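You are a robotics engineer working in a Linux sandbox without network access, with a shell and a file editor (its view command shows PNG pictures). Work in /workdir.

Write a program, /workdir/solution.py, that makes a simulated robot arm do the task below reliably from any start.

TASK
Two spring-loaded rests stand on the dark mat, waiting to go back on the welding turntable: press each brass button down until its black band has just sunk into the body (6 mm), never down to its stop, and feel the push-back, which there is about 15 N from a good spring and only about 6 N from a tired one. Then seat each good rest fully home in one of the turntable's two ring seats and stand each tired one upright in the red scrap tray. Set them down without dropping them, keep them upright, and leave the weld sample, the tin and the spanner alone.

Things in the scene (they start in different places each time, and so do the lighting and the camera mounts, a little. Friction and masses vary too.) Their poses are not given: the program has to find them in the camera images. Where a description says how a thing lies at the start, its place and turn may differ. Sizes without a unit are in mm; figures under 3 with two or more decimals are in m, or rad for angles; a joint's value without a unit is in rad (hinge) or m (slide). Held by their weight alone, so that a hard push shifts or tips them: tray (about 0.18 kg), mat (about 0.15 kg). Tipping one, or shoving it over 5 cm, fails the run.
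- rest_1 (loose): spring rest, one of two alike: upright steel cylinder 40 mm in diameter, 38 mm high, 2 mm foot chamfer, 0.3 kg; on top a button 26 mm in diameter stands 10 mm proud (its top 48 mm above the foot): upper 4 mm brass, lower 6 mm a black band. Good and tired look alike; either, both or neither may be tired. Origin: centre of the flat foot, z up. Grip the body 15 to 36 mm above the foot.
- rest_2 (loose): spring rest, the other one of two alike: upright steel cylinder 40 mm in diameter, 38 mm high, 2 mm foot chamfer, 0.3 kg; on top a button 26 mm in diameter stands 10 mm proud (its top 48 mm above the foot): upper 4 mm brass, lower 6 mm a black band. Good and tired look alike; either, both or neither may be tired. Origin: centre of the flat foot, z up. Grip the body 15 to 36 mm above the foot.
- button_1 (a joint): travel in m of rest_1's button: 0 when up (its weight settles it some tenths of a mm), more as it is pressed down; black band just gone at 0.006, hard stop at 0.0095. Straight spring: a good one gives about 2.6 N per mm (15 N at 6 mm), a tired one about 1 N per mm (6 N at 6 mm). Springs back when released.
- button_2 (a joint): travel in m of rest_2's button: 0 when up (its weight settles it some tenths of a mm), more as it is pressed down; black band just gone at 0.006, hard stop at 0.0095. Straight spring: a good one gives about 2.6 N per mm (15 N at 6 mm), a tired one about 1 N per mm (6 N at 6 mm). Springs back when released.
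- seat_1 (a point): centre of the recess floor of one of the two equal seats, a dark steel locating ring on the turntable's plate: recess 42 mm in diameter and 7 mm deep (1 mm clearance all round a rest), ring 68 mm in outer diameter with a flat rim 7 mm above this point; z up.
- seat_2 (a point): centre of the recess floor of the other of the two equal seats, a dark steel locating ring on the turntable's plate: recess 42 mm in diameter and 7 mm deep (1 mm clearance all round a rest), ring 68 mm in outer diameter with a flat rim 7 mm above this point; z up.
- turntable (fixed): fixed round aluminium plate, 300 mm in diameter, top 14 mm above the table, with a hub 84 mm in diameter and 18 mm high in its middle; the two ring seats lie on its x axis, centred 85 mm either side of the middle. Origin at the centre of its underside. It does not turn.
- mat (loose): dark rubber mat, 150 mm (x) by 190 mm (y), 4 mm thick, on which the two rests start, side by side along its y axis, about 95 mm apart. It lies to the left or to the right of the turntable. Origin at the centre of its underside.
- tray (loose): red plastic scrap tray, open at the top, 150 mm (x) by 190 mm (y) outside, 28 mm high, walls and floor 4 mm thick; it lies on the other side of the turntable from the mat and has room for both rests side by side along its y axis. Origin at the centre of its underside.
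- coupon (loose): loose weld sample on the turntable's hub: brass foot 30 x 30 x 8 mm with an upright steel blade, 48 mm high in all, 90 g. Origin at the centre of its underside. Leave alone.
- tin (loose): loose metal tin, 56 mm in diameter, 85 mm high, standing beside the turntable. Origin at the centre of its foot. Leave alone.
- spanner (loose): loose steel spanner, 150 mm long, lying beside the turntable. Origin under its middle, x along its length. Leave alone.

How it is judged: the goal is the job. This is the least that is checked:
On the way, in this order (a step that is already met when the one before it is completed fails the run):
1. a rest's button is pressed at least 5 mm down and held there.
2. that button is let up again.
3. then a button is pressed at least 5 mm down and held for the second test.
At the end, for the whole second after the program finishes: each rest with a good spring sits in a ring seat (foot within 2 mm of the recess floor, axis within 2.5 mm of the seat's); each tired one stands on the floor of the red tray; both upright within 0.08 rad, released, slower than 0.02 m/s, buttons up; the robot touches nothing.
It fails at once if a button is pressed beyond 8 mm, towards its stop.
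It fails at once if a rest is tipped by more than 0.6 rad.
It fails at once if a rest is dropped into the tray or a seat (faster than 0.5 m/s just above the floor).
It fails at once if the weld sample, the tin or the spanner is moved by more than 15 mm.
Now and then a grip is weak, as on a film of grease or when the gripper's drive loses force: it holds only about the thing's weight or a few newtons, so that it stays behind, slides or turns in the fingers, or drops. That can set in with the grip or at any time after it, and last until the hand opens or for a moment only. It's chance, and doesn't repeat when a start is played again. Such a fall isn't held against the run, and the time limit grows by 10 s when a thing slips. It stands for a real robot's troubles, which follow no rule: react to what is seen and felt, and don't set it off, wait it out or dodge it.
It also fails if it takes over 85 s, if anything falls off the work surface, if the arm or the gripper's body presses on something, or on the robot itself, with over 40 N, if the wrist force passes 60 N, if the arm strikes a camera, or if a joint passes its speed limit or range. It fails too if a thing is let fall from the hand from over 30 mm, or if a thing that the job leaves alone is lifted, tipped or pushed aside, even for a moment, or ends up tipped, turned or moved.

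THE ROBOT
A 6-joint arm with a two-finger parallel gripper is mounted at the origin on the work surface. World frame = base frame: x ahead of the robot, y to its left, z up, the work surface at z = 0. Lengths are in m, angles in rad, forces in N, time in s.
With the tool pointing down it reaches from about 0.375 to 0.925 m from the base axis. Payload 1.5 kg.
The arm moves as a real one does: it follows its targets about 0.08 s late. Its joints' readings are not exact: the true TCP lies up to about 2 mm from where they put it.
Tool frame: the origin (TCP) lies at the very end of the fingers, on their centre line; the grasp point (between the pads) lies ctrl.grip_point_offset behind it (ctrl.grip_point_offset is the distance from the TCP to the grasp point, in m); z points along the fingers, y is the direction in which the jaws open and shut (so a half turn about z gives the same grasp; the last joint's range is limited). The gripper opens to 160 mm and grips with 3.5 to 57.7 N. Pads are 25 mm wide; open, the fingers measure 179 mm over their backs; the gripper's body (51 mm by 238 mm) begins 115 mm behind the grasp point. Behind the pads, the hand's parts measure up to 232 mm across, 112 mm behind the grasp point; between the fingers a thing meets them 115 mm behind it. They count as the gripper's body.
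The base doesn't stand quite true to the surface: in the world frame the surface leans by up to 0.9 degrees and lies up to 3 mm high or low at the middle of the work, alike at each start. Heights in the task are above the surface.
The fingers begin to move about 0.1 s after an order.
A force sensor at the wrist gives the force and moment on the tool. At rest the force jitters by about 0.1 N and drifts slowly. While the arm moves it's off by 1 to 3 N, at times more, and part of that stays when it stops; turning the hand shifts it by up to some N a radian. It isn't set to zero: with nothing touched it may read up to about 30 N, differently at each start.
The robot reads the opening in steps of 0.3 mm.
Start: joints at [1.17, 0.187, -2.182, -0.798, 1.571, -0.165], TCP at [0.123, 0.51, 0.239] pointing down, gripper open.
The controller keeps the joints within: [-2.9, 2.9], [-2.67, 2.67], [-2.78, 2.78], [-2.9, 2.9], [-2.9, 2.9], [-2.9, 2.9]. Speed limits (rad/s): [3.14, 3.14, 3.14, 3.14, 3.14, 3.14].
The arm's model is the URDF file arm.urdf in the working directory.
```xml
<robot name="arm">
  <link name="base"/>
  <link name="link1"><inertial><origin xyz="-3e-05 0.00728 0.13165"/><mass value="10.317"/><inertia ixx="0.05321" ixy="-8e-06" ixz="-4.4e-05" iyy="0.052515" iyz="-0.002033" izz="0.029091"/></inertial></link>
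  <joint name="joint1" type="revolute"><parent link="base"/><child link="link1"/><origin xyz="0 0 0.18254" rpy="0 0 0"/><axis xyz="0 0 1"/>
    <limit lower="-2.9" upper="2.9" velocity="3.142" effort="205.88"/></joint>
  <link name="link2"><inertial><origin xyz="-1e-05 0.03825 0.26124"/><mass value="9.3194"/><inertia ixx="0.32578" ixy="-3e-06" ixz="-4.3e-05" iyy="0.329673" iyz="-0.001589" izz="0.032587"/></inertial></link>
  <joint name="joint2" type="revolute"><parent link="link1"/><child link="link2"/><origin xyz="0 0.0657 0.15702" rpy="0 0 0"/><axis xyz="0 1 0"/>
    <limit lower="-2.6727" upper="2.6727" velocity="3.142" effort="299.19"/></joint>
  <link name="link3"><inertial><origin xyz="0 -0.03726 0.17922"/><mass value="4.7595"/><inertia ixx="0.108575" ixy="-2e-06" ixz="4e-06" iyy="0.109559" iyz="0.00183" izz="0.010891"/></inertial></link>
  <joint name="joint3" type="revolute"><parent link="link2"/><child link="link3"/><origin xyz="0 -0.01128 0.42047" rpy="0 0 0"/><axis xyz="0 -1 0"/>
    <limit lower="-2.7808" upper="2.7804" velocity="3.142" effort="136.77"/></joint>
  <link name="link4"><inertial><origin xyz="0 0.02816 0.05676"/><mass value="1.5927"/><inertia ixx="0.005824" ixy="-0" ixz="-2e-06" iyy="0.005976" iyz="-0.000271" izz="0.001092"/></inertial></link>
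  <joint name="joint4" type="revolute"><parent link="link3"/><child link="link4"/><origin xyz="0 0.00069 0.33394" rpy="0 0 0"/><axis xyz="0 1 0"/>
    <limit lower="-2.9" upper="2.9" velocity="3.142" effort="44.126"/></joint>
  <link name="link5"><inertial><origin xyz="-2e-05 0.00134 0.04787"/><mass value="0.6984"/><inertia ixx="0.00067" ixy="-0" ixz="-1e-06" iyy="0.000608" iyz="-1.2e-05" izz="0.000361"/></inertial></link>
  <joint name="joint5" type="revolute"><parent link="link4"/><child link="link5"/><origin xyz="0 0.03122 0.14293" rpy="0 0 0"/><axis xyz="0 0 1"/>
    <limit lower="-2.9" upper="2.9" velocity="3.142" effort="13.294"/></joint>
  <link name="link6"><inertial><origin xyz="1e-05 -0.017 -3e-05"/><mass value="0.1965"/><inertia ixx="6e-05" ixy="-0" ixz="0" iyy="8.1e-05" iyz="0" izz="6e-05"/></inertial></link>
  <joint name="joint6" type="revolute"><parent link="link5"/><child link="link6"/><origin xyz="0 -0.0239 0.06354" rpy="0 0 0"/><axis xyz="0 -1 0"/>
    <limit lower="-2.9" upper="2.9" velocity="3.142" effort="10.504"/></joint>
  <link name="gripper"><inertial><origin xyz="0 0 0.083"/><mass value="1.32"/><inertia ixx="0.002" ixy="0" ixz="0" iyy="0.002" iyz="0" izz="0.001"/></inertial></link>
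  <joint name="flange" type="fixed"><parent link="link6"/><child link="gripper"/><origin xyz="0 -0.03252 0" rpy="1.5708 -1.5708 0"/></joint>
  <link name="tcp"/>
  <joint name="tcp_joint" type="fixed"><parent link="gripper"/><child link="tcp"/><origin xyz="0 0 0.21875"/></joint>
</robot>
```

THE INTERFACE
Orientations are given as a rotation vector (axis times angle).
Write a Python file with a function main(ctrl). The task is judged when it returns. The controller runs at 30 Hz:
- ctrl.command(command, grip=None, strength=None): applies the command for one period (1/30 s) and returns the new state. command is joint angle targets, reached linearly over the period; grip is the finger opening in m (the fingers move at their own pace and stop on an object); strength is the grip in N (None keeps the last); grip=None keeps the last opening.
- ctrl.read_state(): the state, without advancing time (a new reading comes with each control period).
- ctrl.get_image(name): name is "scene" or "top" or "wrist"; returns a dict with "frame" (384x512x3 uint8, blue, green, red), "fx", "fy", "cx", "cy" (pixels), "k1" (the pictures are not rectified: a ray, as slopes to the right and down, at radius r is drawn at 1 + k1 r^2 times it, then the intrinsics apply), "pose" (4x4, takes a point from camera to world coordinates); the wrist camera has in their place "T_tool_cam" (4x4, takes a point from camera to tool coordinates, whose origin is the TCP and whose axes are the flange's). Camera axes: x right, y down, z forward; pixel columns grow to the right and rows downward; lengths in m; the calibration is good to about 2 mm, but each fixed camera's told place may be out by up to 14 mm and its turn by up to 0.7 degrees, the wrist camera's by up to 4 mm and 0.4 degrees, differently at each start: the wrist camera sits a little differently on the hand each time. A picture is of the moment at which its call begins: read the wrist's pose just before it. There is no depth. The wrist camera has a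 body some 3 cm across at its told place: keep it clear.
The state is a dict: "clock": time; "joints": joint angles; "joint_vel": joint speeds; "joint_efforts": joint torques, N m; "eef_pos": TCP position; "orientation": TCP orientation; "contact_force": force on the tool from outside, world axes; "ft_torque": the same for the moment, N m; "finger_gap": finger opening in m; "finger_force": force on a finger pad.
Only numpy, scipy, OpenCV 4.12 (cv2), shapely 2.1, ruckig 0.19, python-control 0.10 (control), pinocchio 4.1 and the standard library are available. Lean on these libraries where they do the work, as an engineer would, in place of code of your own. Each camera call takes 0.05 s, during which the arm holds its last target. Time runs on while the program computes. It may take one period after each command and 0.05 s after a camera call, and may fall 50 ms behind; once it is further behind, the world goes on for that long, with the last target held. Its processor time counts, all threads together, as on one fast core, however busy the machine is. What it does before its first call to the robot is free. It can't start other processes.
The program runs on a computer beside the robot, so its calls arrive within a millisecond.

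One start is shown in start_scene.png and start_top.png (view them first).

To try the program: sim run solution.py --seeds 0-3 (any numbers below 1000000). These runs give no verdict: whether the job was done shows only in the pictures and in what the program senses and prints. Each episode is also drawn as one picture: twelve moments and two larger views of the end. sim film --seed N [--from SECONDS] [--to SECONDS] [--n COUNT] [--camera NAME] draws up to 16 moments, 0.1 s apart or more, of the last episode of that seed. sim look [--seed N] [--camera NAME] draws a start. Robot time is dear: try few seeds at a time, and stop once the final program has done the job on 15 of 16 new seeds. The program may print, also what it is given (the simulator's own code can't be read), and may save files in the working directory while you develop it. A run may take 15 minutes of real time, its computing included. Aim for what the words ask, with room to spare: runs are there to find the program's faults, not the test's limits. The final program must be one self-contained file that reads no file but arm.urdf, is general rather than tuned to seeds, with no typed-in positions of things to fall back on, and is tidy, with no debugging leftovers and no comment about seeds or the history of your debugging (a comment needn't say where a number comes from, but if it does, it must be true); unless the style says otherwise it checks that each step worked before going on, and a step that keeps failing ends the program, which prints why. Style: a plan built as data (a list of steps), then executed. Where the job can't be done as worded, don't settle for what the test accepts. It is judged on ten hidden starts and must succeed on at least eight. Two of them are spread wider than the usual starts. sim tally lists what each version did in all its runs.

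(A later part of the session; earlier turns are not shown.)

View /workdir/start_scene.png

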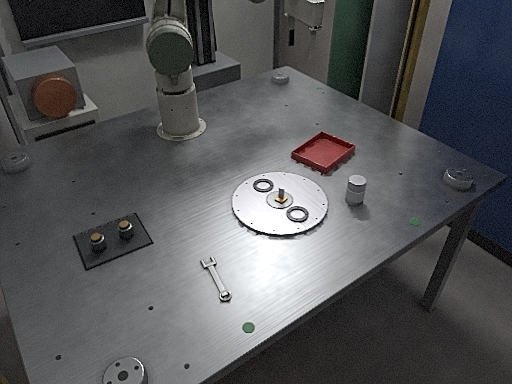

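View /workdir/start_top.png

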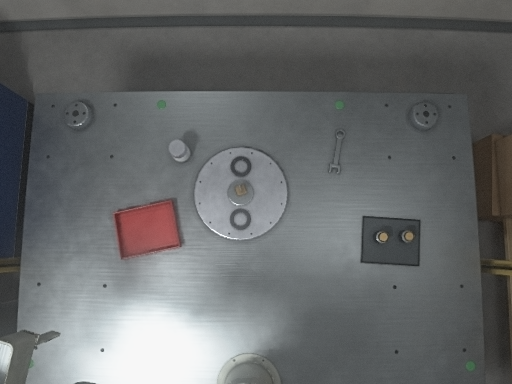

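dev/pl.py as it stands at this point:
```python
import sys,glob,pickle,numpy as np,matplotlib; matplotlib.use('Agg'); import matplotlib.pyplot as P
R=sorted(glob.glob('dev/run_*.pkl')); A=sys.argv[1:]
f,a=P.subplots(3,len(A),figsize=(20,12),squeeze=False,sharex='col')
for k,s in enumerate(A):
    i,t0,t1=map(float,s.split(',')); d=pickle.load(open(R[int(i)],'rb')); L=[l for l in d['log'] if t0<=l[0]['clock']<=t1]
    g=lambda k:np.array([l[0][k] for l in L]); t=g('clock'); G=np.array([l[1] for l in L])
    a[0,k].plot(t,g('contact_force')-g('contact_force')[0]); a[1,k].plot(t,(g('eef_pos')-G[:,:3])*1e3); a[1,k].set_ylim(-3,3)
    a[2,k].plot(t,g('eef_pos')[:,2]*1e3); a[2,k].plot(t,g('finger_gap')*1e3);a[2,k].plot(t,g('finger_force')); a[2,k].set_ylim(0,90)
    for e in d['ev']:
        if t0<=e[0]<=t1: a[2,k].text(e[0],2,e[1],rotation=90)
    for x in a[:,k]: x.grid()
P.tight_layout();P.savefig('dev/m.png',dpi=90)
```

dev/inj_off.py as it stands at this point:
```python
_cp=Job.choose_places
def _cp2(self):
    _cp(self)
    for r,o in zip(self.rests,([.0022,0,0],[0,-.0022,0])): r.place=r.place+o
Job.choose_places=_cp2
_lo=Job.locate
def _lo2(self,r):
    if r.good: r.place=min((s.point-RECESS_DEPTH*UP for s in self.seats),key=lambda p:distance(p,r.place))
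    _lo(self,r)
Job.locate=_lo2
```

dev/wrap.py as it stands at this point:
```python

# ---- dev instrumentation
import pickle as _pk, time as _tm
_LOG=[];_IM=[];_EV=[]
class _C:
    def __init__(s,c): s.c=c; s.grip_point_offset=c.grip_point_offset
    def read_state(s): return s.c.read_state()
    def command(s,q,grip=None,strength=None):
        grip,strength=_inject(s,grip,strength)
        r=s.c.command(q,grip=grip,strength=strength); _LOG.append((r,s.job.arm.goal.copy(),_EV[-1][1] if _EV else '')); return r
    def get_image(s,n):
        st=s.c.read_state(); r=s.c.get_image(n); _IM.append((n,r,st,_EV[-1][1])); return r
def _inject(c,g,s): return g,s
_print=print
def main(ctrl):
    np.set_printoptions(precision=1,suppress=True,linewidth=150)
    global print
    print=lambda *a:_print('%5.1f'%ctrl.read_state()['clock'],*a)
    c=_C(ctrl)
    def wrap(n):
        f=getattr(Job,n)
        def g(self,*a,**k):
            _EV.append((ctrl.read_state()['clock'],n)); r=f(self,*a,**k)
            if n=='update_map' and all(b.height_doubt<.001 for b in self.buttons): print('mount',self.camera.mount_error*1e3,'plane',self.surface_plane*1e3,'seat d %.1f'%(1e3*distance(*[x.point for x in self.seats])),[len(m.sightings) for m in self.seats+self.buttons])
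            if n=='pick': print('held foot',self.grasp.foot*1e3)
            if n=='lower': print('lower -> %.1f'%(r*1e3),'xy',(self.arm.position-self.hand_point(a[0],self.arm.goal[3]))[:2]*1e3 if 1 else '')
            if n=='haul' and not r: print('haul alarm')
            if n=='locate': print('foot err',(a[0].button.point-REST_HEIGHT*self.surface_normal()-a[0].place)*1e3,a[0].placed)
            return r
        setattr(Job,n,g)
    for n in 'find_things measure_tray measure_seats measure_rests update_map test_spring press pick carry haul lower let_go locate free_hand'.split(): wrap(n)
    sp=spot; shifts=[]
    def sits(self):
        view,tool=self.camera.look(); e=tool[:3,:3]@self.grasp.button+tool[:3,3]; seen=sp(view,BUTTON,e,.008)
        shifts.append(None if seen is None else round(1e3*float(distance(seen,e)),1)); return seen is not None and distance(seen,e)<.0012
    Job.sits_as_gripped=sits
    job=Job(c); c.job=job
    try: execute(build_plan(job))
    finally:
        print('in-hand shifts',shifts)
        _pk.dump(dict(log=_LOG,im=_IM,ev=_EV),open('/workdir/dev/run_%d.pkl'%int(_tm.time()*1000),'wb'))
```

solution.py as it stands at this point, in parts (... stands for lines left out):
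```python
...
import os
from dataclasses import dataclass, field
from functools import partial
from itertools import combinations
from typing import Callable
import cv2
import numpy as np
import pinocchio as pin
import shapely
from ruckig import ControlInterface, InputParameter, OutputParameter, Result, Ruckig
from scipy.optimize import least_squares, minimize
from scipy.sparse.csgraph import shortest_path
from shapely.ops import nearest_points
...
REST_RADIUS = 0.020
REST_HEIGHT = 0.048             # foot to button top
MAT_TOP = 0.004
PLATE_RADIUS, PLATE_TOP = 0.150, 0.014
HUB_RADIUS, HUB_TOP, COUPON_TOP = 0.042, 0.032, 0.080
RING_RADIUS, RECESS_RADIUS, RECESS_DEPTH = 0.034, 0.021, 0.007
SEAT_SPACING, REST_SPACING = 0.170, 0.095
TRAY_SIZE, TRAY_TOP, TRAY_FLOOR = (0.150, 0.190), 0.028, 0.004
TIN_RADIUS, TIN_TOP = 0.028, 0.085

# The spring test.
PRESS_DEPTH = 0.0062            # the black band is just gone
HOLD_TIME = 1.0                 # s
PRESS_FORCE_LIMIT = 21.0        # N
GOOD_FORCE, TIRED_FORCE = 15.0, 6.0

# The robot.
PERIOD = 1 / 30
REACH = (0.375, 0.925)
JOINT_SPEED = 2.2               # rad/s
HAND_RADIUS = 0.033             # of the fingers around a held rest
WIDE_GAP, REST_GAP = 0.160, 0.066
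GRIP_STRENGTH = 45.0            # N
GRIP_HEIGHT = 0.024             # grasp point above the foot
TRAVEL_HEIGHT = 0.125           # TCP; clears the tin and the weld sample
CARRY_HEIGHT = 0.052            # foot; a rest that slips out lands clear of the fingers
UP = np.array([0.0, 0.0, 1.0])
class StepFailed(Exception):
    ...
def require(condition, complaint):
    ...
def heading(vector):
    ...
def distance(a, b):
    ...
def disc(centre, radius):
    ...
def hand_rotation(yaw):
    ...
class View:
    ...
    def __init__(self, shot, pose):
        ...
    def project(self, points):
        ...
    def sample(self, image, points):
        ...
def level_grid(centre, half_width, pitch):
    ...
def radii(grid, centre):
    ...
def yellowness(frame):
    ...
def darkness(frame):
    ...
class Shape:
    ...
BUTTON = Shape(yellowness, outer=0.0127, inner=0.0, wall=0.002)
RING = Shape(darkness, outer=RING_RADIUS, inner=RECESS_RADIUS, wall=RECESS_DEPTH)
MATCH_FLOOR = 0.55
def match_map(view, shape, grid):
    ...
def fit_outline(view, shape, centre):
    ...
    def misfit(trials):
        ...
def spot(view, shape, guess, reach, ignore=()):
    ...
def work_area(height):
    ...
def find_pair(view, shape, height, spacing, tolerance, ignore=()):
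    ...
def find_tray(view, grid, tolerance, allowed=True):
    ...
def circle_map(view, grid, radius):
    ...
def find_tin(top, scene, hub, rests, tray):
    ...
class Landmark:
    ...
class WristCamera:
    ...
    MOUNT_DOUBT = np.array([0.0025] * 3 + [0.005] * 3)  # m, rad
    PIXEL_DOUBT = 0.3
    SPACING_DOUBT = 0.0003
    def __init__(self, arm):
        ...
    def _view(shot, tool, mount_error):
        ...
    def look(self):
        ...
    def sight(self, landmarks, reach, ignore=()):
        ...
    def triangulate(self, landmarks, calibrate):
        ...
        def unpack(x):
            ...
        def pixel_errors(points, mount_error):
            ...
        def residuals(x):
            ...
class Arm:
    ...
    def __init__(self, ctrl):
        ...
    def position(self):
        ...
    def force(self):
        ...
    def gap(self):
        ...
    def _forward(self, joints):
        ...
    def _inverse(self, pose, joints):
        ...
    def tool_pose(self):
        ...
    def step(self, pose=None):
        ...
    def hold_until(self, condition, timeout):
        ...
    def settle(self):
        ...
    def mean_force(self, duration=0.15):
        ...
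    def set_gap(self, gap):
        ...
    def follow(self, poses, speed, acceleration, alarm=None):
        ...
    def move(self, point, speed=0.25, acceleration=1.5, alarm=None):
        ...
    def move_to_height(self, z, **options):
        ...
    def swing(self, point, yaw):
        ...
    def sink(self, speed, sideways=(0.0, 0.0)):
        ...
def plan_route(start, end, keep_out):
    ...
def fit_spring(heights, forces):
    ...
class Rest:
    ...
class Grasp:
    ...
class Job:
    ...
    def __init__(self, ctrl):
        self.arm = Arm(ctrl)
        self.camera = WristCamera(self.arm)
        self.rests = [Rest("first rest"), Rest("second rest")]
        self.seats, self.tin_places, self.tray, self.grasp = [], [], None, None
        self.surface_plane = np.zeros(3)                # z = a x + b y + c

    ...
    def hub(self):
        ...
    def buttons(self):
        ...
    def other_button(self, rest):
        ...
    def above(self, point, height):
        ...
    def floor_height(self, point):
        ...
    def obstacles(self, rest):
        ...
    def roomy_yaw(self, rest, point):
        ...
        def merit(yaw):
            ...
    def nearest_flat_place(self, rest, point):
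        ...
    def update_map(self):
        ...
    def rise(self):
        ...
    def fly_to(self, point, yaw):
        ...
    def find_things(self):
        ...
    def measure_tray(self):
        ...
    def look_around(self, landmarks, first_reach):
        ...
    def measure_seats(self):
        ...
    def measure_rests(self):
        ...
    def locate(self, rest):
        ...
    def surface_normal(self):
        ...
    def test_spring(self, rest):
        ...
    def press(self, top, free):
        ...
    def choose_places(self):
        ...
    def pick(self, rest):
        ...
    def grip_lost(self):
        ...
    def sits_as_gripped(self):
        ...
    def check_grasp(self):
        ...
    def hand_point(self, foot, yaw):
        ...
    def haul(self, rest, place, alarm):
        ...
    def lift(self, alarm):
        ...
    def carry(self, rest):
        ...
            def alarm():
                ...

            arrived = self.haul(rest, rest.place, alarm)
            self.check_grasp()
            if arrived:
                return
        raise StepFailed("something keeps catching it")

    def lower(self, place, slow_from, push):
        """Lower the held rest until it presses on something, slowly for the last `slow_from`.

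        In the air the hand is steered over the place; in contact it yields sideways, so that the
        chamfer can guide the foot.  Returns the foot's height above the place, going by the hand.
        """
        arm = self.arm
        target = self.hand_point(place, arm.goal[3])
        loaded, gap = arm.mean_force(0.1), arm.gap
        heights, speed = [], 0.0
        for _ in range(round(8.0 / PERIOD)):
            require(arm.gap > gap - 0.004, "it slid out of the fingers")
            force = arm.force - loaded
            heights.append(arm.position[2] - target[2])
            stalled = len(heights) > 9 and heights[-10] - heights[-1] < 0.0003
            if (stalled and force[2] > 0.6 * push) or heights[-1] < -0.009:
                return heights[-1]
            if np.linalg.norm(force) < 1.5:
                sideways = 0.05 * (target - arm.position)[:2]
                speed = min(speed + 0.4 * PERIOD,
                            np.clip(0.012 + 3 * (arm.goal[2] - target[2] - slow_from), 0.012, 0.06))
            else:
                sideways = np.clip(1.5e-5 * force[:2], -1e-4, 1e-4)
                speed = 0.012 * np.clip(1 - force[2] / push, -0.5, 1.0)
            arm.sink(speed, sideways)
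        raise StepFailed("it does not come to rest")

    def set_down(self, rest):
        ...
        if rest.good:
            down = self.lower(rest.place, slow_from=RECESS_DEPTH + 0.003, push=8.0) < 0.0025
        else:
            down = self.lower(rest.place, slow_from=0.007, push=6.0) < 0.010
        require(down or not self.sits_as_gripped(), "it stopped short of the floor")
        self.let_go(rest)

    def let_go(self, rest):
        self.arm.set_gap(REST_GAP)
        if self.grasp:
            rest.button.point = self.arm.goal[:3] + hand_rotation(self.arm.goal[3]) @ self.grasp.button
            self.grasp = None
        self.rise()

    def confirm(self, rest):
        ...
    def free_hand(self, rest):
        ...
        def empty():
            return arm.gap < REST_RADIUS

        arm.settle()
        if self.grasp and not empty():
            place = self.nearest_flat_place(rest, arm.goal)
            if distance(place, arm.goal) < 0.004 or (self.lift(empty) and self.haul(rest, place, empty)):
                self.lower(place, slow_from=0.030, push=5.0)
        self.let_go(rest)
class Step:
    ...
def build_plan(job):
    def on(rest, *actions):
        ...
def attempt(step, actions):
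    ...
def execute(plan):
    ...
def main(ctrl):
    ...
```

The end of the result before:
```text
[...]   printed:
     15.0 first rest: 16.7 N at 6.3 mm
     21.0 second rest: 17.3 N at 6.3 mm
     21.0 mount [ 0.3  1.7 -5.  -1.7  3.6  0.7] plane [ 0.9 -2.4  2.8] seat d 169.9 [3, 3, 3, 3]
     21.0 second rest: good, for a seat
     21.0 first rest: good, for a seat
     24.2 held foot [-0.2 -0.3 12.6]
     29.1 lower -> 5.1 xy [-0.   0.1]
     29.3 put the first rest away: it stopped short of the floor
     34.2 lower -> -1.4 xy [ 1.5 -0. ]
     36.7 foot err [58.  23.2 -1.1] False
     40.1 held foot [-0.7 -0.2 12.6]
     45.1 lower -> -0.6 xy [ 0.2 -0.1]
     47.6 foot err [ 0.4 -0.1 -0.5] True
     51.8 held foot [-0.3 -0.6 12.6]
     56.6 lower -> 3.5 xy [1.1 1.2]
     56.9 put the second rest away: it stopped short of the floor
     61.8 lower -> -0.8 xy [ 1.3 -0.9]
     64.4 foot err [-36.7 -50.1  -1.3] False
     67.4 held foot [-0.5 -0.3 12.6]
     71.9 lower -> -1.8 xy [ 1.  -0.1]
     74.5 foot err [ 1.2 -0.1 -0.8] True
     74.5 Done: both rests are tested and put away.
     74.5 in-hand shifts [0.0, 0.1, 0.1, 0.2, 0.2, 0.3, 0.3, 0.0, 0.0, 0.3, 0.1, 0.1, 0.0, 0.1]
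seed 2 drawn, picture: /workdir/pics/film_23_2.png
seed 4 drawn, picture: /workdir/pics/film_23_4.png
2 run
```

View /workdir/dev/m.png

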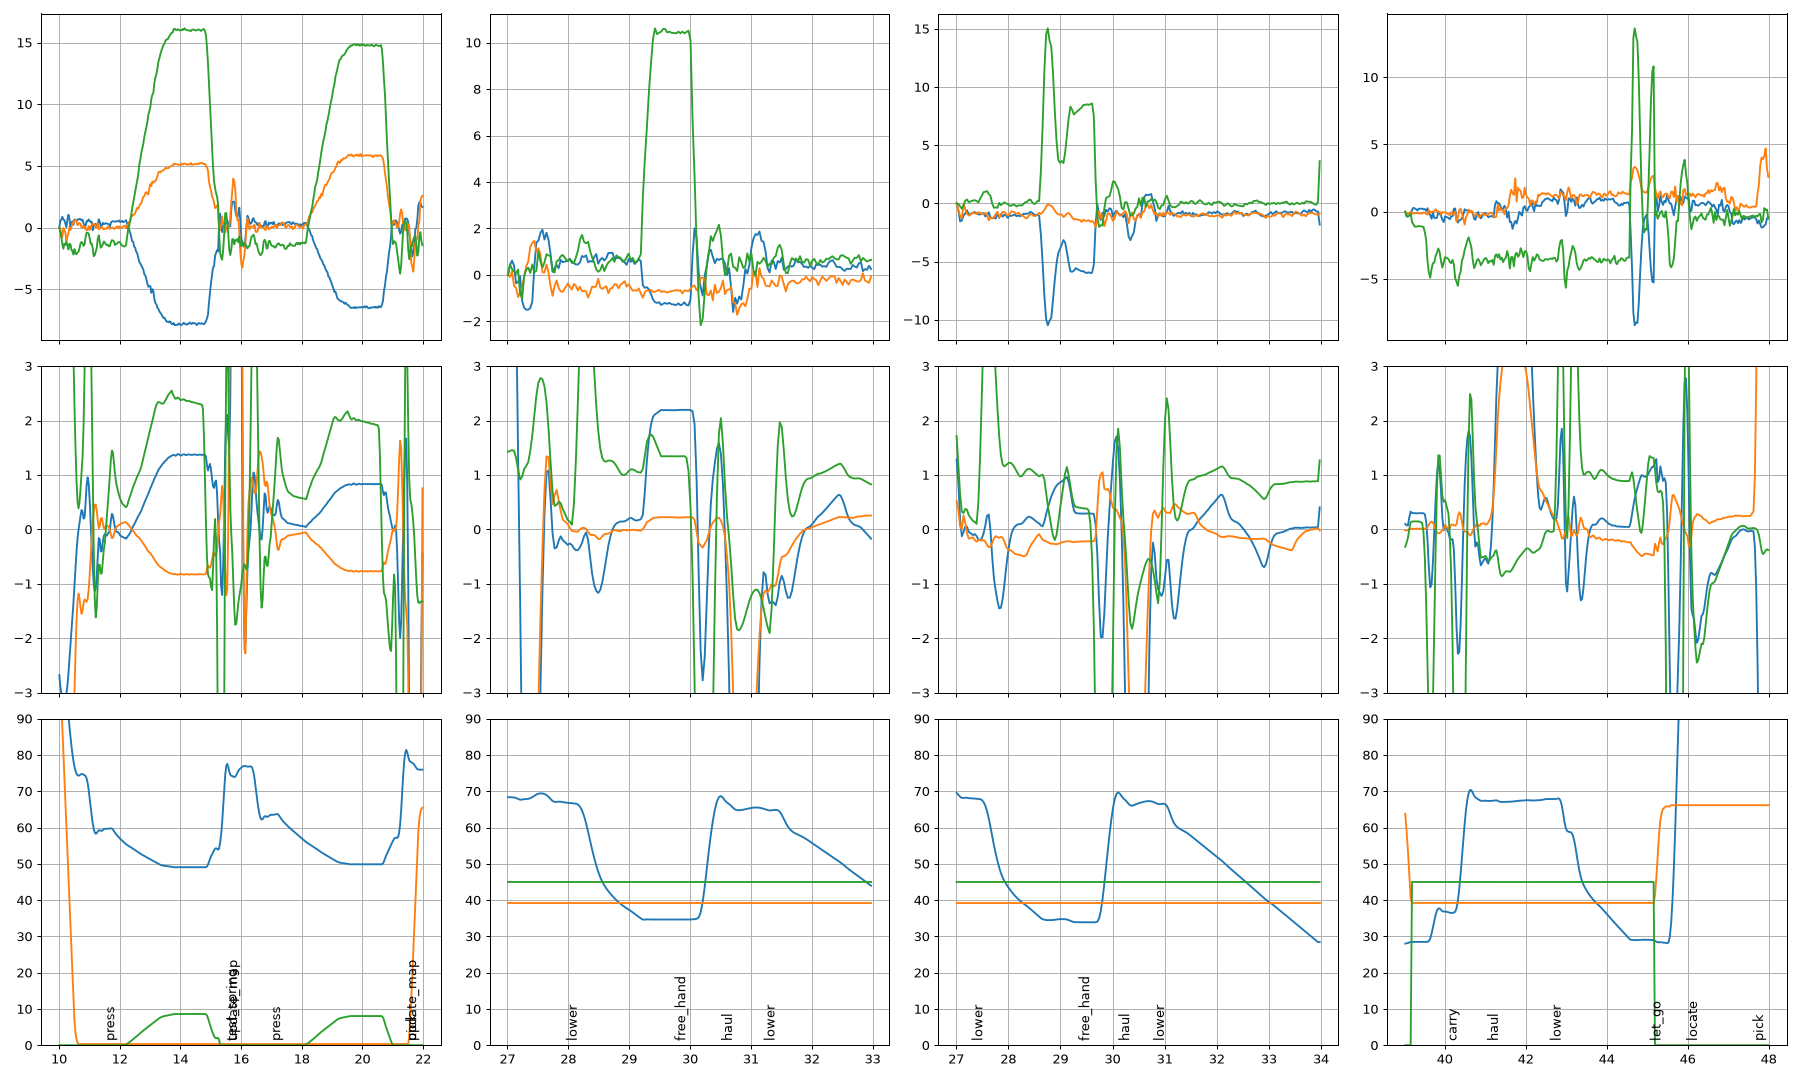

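```bash
cd /workdir; python - <<'E'
s=open('solution.py').read()
def rep(a,b,n=1):
    global s
    assert s.count(a)==n,(a,s.count(a)); s=s.replace(a,b)
rep('PRESS_DEPTH = 0.0062            # the black band is just gone','PRESS_DEPTH = 0.006             # the black band is just gone')
a=s.index('    def lower(self'); b=s.index('    def let_go')
s=s[:a]+'''    def feel(self):
        """The force on the held rest since it last hung free."""
        require(self.arm.gap > self.hanging_gap - 0.004, "it slid out of the fingers")
        return self.arm.force - self.hanging_force

    def note_hanging(self):
        self.hanging_force, self.hanging_gap = self.arm.mean_force(0.1), self.arm.gap

    def lower(self, place, slow_from, push):
        """Lower the held rest until it presses on something, slowly for the last `slow_from`.

        In the air the hand is steered over the place; in contact it yields sideways, so that the
        chamfer can guide the foot.  Returns the foot's height above the place, going by the hand.
        """
        arm = self.arm
        target = self.hand_point(place, arm.goal[3])
        heights, speed = [], 0.0
        for _ in range(round(8.0 / PERIOD)):
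            force = self.feel()
            heights.append(arm.position[2] - target[2])
            stalled = len(heights) > 9 and heights[-10] - heights[-1] < 0.0003
            if (stalled and force[2] > 0.6 * push) or heights[-1] < -0.009:
                return heights[-1]
            if np.linalg.norm(force) < 1.5:
                sideways = 0.05 * (target - arm.position)[:2]
                speed = min(speed + 0.4 * PERIOD,
                            np.clip(0.010 + 3 * (arm.goal[2] - target[2] - slow_from), 0.010, 0.06))
            else:
                sideways = np.clip(1.5e-5 * force[:2], -1e-4, 1e-4)
                speed = 0.008 * np.clip(1 - force[2] / push, -0.5, 1.0)
            arm.sink(speed, sideways)
        raise StepFailed("it does not come to rest")

    def search_recess(self, place):
        """Slide the foot lightly over the rim in a spiral until it dips; returns where it did."""
        arm = self.arm
        target = self.hand_point(place, arm.goal[3])
        centre = arm.goal[:2].copy()
        for time in np.arange(0.0, 4.5, PERIOD):
            force = self.feel()
            if arm.position[2] - target[2] < 0.003:
                return place + (arm.position - target) * [1, 1, 0]
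            require(np.linalg.norm(force) < 25.0, "it jams on the ring")
            radius, angle = min(0.002 * time, 0.007), 2 * np.pi * 0.9 * time
            aim = centre + radius * np.array([np.cos(angle), np.sin(angle)])
            arm.sink(0.006 * np.clip(1 - force[2] / 4.0, -1.0, 1.0), aim - arm.goal[:2])
        raise StepFailed("it does not find the recess")

    def set_down(self, rest):
        """Lower the rest into its place.  If it slid in the fingers, it is let go where it stands."""
        self.note_hanging()
        if rest.good:
            down = self.lower(rest.place, slow_from=RECESS_DEPTH + 0.003, push=8.0) < 0.002
            if not down and self.sits_as_gripped():
                down = self.lower(self.search_recess(rest.place), RECESS_DEPTH, push=8.0) < 0.002
        else:
            down = self.lower(rest.place, slow_from=0.007, push=6.0) < 0.010
        require(down or not self.sits_as_gripped(), "it stopped short of the floor")
        self.let_go(rest)

'''+s[b:]
rep('''            if distance(place, arm.goal) < 0.004 or (self.lift(empty) and self.haul(rest, place, empty)):
                self.lower(place, slow_from=0.030, push=5.0)
''','''            foot_doubt = 0.006 if self.sits_as_gripped() else 0.028
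            if distance(place, arm.goal) > 0.004 and self.lift(empty):
                self.haul(rest, place, empty)
                arm.settle()
            if not empty():
                self.note_hanging()
                self.lower(place, slow_from=foot_doubt, push=5.0)
''')
rep('''        self.surface_plane = np.zeros(3) ''','''        self.hanging_force = self.hanging_gap = None
        self.surface_plane = np.zeros(3) ''')
open('solution.py','w').write(s)
E
sed -i 's/(\[.0022,0,0\],\[0,-.0022,0\])/([.003,0,0],[-.001,-.003,0])/' dev/inj_off.py; sed -i 's/haul lower let_go/haul lower search_recess let_go/' dev/wrap.py
rm dev/run_*; cat solution.py dev/wrap.py dev/inj_off.py > dev_run.py; sim run dev_run.py --seeds 2,4;  python dev/pl.py 0,27,36 0,41,52 1,27,36 1,41,52
```

View /workdir/dev/m.png

```text
seed 2: ran (80.58 s, 0.3 s of it while the program computed)
  peaks (forces smoothed over 0.04 s; joint_speed as a share of its limit): {'wrist_N': 24.27, 'joint_speed': 0.7}
  printed:
     15.4 first rest: 16.8 N at 6.1 mm
     21.3 second rest: 15.5 N at 6.1 mm
     21.3 mount [ 0.5 -1.2 -3.6  1.7 -1.  -0.4] plane [ 1.4 -3.3  1.8] seat d 169.9 [3, 3, 3, 3]
     21.3 second rest: good, for a seat
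     21.3 first rest: good, for a seat
     24.5 held foot [-0.4 -0.5 12.6]
     29.5 lower -> 6.5 xy [1.8 0.2]
     30.8 put the first rest away: it jams on the ring
     34.7 lower -> -1.3 xy [1.4 0.1]
     37.3 foot err [59.7 20.8 -0.5] False
     40.8 held foot [-0.9 -0.3 12.6]
     45.8 lower -> 0.1 xy [-0.3 -0. ]
     48.3 foot err [ 0.1 -0.5 -0.2] True
     52.7 held foot [-0.6 -0.5 12.6]
     57.5 lower -> 5.4 xy [ 1.5 -0.3]
     62.2 put the second rest away: it does not find the recess
     66.4 lower -> -1.3 xy [ 1.3 -0.1]
     68.9 foot err [62.1 13.3 -1.6] False
     71.9 held foot [-0.7 -0.4 12.5]
     76.7 lower -> -1.1 xy [ 1.4 -0.1]
     79.2 foot err [ 1.6 -0.1 -1.7] True
     79.2 Done: both rests are tested and put away.
     79.2 in-hand shifts [0.0, 0.1, 0.1, 0.1, 0.2, 0.0, 0.1, 0.2, 0.1, 0.1, 0.1, 0.1, 0.1, 0.0, 0.1, 0.1]
seed 4: ran (65.23 s, 0.28 s of it while the program computed)
  peaks (forces smoothed over 0.04 s; joint_speed as a share of its limit): {'wrist_N': 18.58, 'joint_speed': 0.7}
  printed:
     14.8 first rest: 16.0 N at 6.1 mm
     20.8 second rest: 16.6 N at 6.1 mm
     20.8 mount [ 0.5  1.6 -5.5 -2.4  2.9  0.5] plane [ 0.4 -1.3  3.5] seat d 169.9 [3, 3, 3, 3]
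     20.8 second rest: good, for a seat
     20.8 first rest: good, for a seat
     24.0 held foot [-0.6 -0.3 12.6]
     28.8 lower -> 5.4 xy [1.5 0. ]
     31.1 lower -> -1.4 xy [-0.5  0.2]
     33.6 foot err [ 0.4 -0.4 -0.9] True
     37.8 held foot [-0.4 -0.5 12.6]
     42.3 lower -> 5.4 xy [ 1.3 -0.6]
     47.0 put the second rest away: it does not find the recess
     51.1 lower -> -1.8 xy [ 1.2 -0.3]
     53.6 foot err [62.  11.5 -1.5] False
     56.6 held foot [-0.4 -0.3 12.6]
     61.4 lower -> -1.1 xy [ 1.3 -0.4]
     63.9 foot err [ 0.9 -0.2 -1.7] True
     63.9 Done: both rests are tested and put away.
     63.9 in-hand shifts [0.1, 0.2, 0.3, 0.2, 0.1, 0.1, 0.3, 0.3, 0.2, 0.2, 0.3, 0.2]
seed 2 drawn, picture: /workdir/pics/film_25_2.png
seed 4 drawn, picture: /workdir/pics/film_25_4.png
2 run
```

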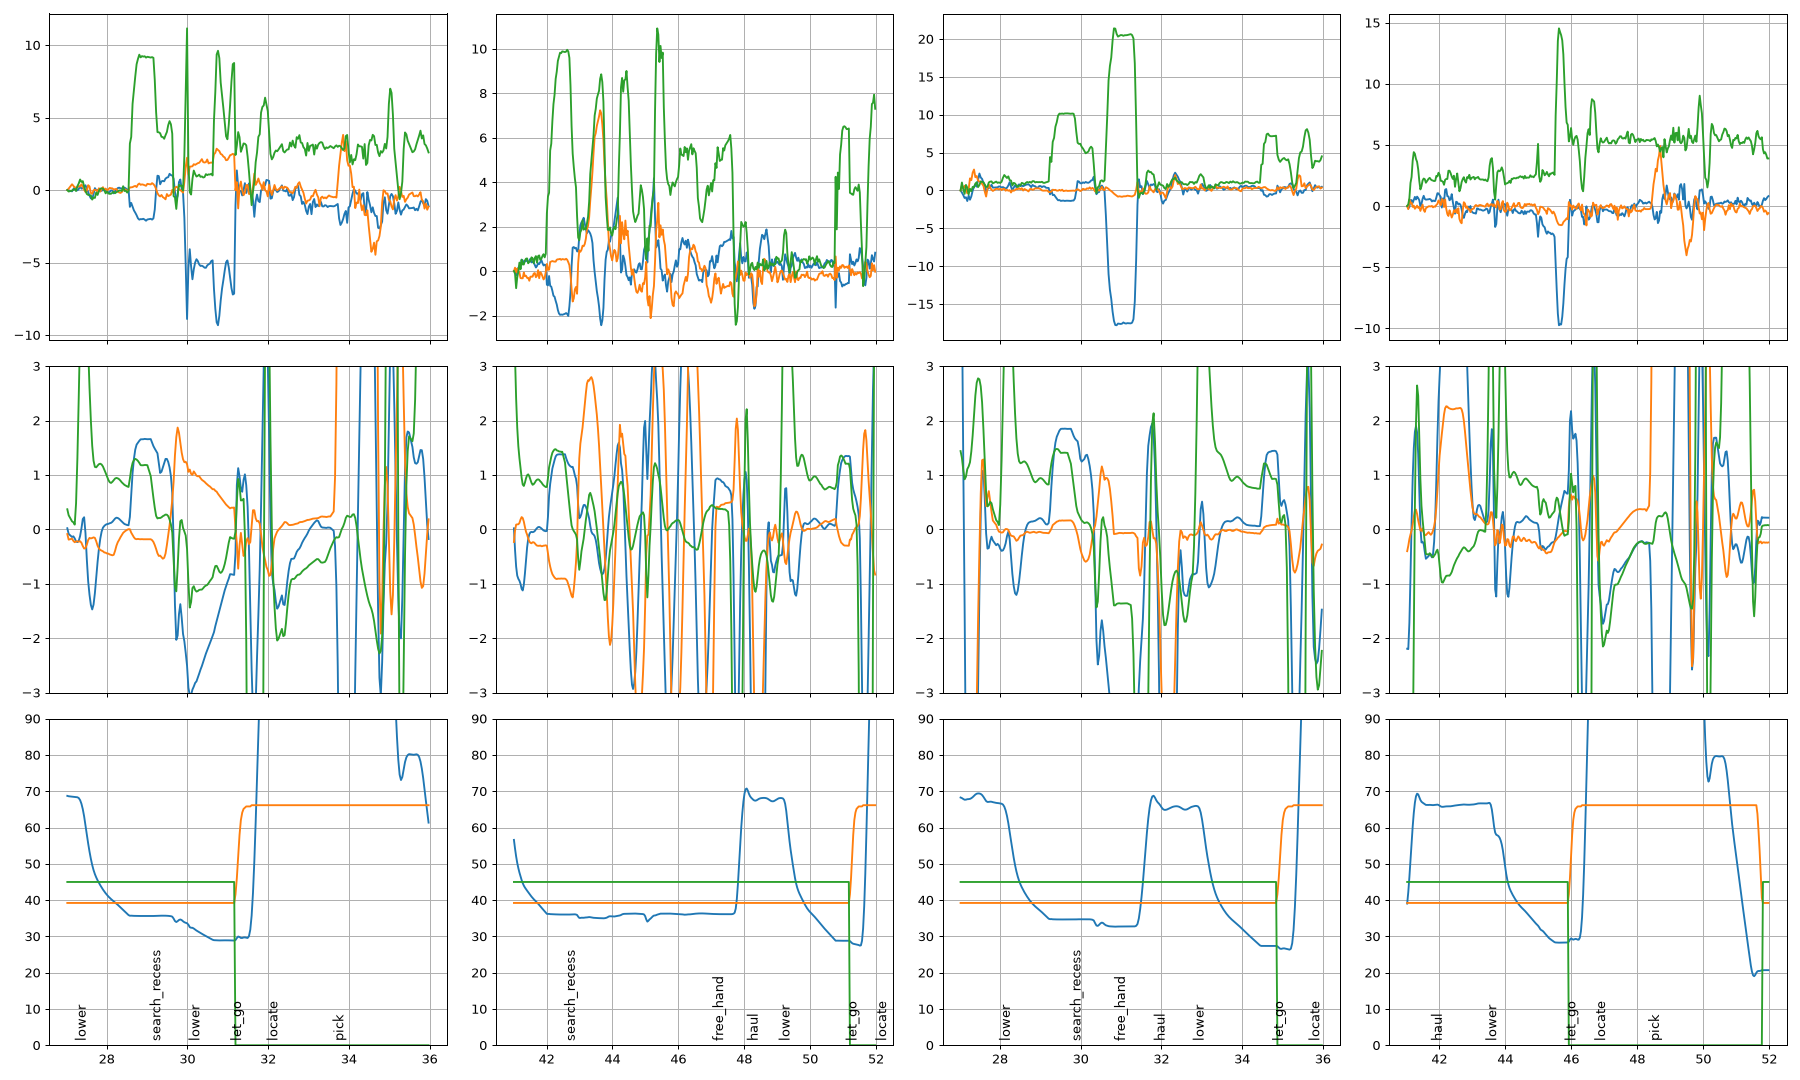

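```bash
cd /workdir; python - <<'E'
s=open('solution.py').read()
def rep(a,b,n=1):
    global s
    assert s.count(a)==n,(a,s.count(a)); s=s.replace(a,b)
rep('''        centre = arm.goal[:2].copy()
''','''        centre, rim = arm.goal[:2].copy(), arm.position[2]
''')
rep('''            if arm.position[2] - target[2] < 0.003:
''','''            if arm.position[2] < rim - 0.0006:
                arm.sink(0.0, (arm.position - arm.goal[:3])[:2])
''')
rep("min(0.002 * time, 0.007), 2 * np.pi * 0.9 * time","min(0.001 + 0.0013 * time, 0.007), 2 * np.pi * 0.7 * time")
rep("np.arange(0.0, 4.5, PERIOD)","np.arange(0.0, 5.0, PERIOD)")
rep("1 - force[2] / 4.0","1 - force[2] / 5.0")
open('solution.py','w').write(s)
E
rm dev/run_*; cat solution.py dev/wrap.py dev/inj_off.py > dev_run.py; sim run dev_run.py --seeds 2,4;  python dev/pl.py 0,27,36 0,41,52 1,27,36 1,41,52
```

View /workdir/dev/m.png

```text
seed 2: ran (54.62 s, 0.25 s of it while the program computed)
  peaks (forces smoothed over 0.04 s; joint_speed as a share of its limit): {'wrist_N': 19.12, 'joint_speed': 0.7}
  printed:
     15.5 first rest: 16.8 N at 6.1 mm
     21.3 second rest: 15.5 N at 6.1 mm
     21.3 mount [ 0.5 -1.3 -3.4  1.5 -1.  -0.4] plane [ 1.4 -3.8  1.6] seat d 169.9 [3, 3, 3, 3]
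     21.3 second rest: good, for a seat
     21.3 first rest: good, for a seat
     24.5 put the first rest away: it slipped in the fingers
     25.8 lower -> 7.3 xy [0.8 0.2]
     28.4 foot err [  71.1 -434.2   -8.6] False
     31.4 held foot [-0.6 -0.4 12.6]
     37.1 lower -> -0.5 xy [-0.2  0.1]
     39.7 foot err [ 0.4 -0.4  0.5] True
     44.1 held foot [-0.5 -0.4 12.6]
     49.0 lower -> 5.5 xy [1.4 0. ]
     50.7 lower -> -1.2 xy [ 1.9 -0.2]
     53.3 foot err [ 2.  -0.6 -0.4] True
     53.3 Done: both rests are tested and put away.
     53.3 in-hand shifts [1.8, 1.8, 0.0, 0.0, 0.1, 0.0, 0.0, 0.1, 0.1]
seed 4: ran (48.11 s, 0.26 s of it while the program computed)
  peaks (forces smoothed over 0.04 s; joint_speed as a share of its limit): {'wrist_N': 18.8, 'joint_speed': 0.7}
  printed:
     15.0 first rest: 16.2 N at 6.1 mm
     20.9 second rest: 16.8 N at 6.1 mm
     20.9 mount [ 0.3  1.7 -5.  -1.7  3.6  0.7] plane [ 0.9 -2.4  2.8] seat d 169.9 [3, 3, 3, 3]
     20.9 second rest: good, for a seat
     20.9 first rest: good, for a seat
     24.0 held foot [-0.4 -0.3 12.6]
     28.7 lower -> 6.1 xy [1.6 0. ]
     30.8 lower -> -0.7 xy [ 1. -1.]
     33.4 foot err [-0.1  0.6 -0.5] True
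     37.6 held foot [-0.4 -0.5 12.6]
     42.3 lower -> 5.5 xy [ 1.3 -0.6]
     44.2 lower -> -1.3 xy [ 1.7 -0.7]
     46.7 foot err [ 0.3 -0.8 -1.5] True
     46.7 Done: both rests are tested and put away.
     46.7 in-hand shifts [0.1, 0.1, 0.2, 0.2, 0.1, 0.0, 0.1, 0.3]
seed 2 drawn, picture: /workdir/pics/film_27_2.png
seed 4 drawn, picture: /workdir/pics/film_27_4.png
2 run
```

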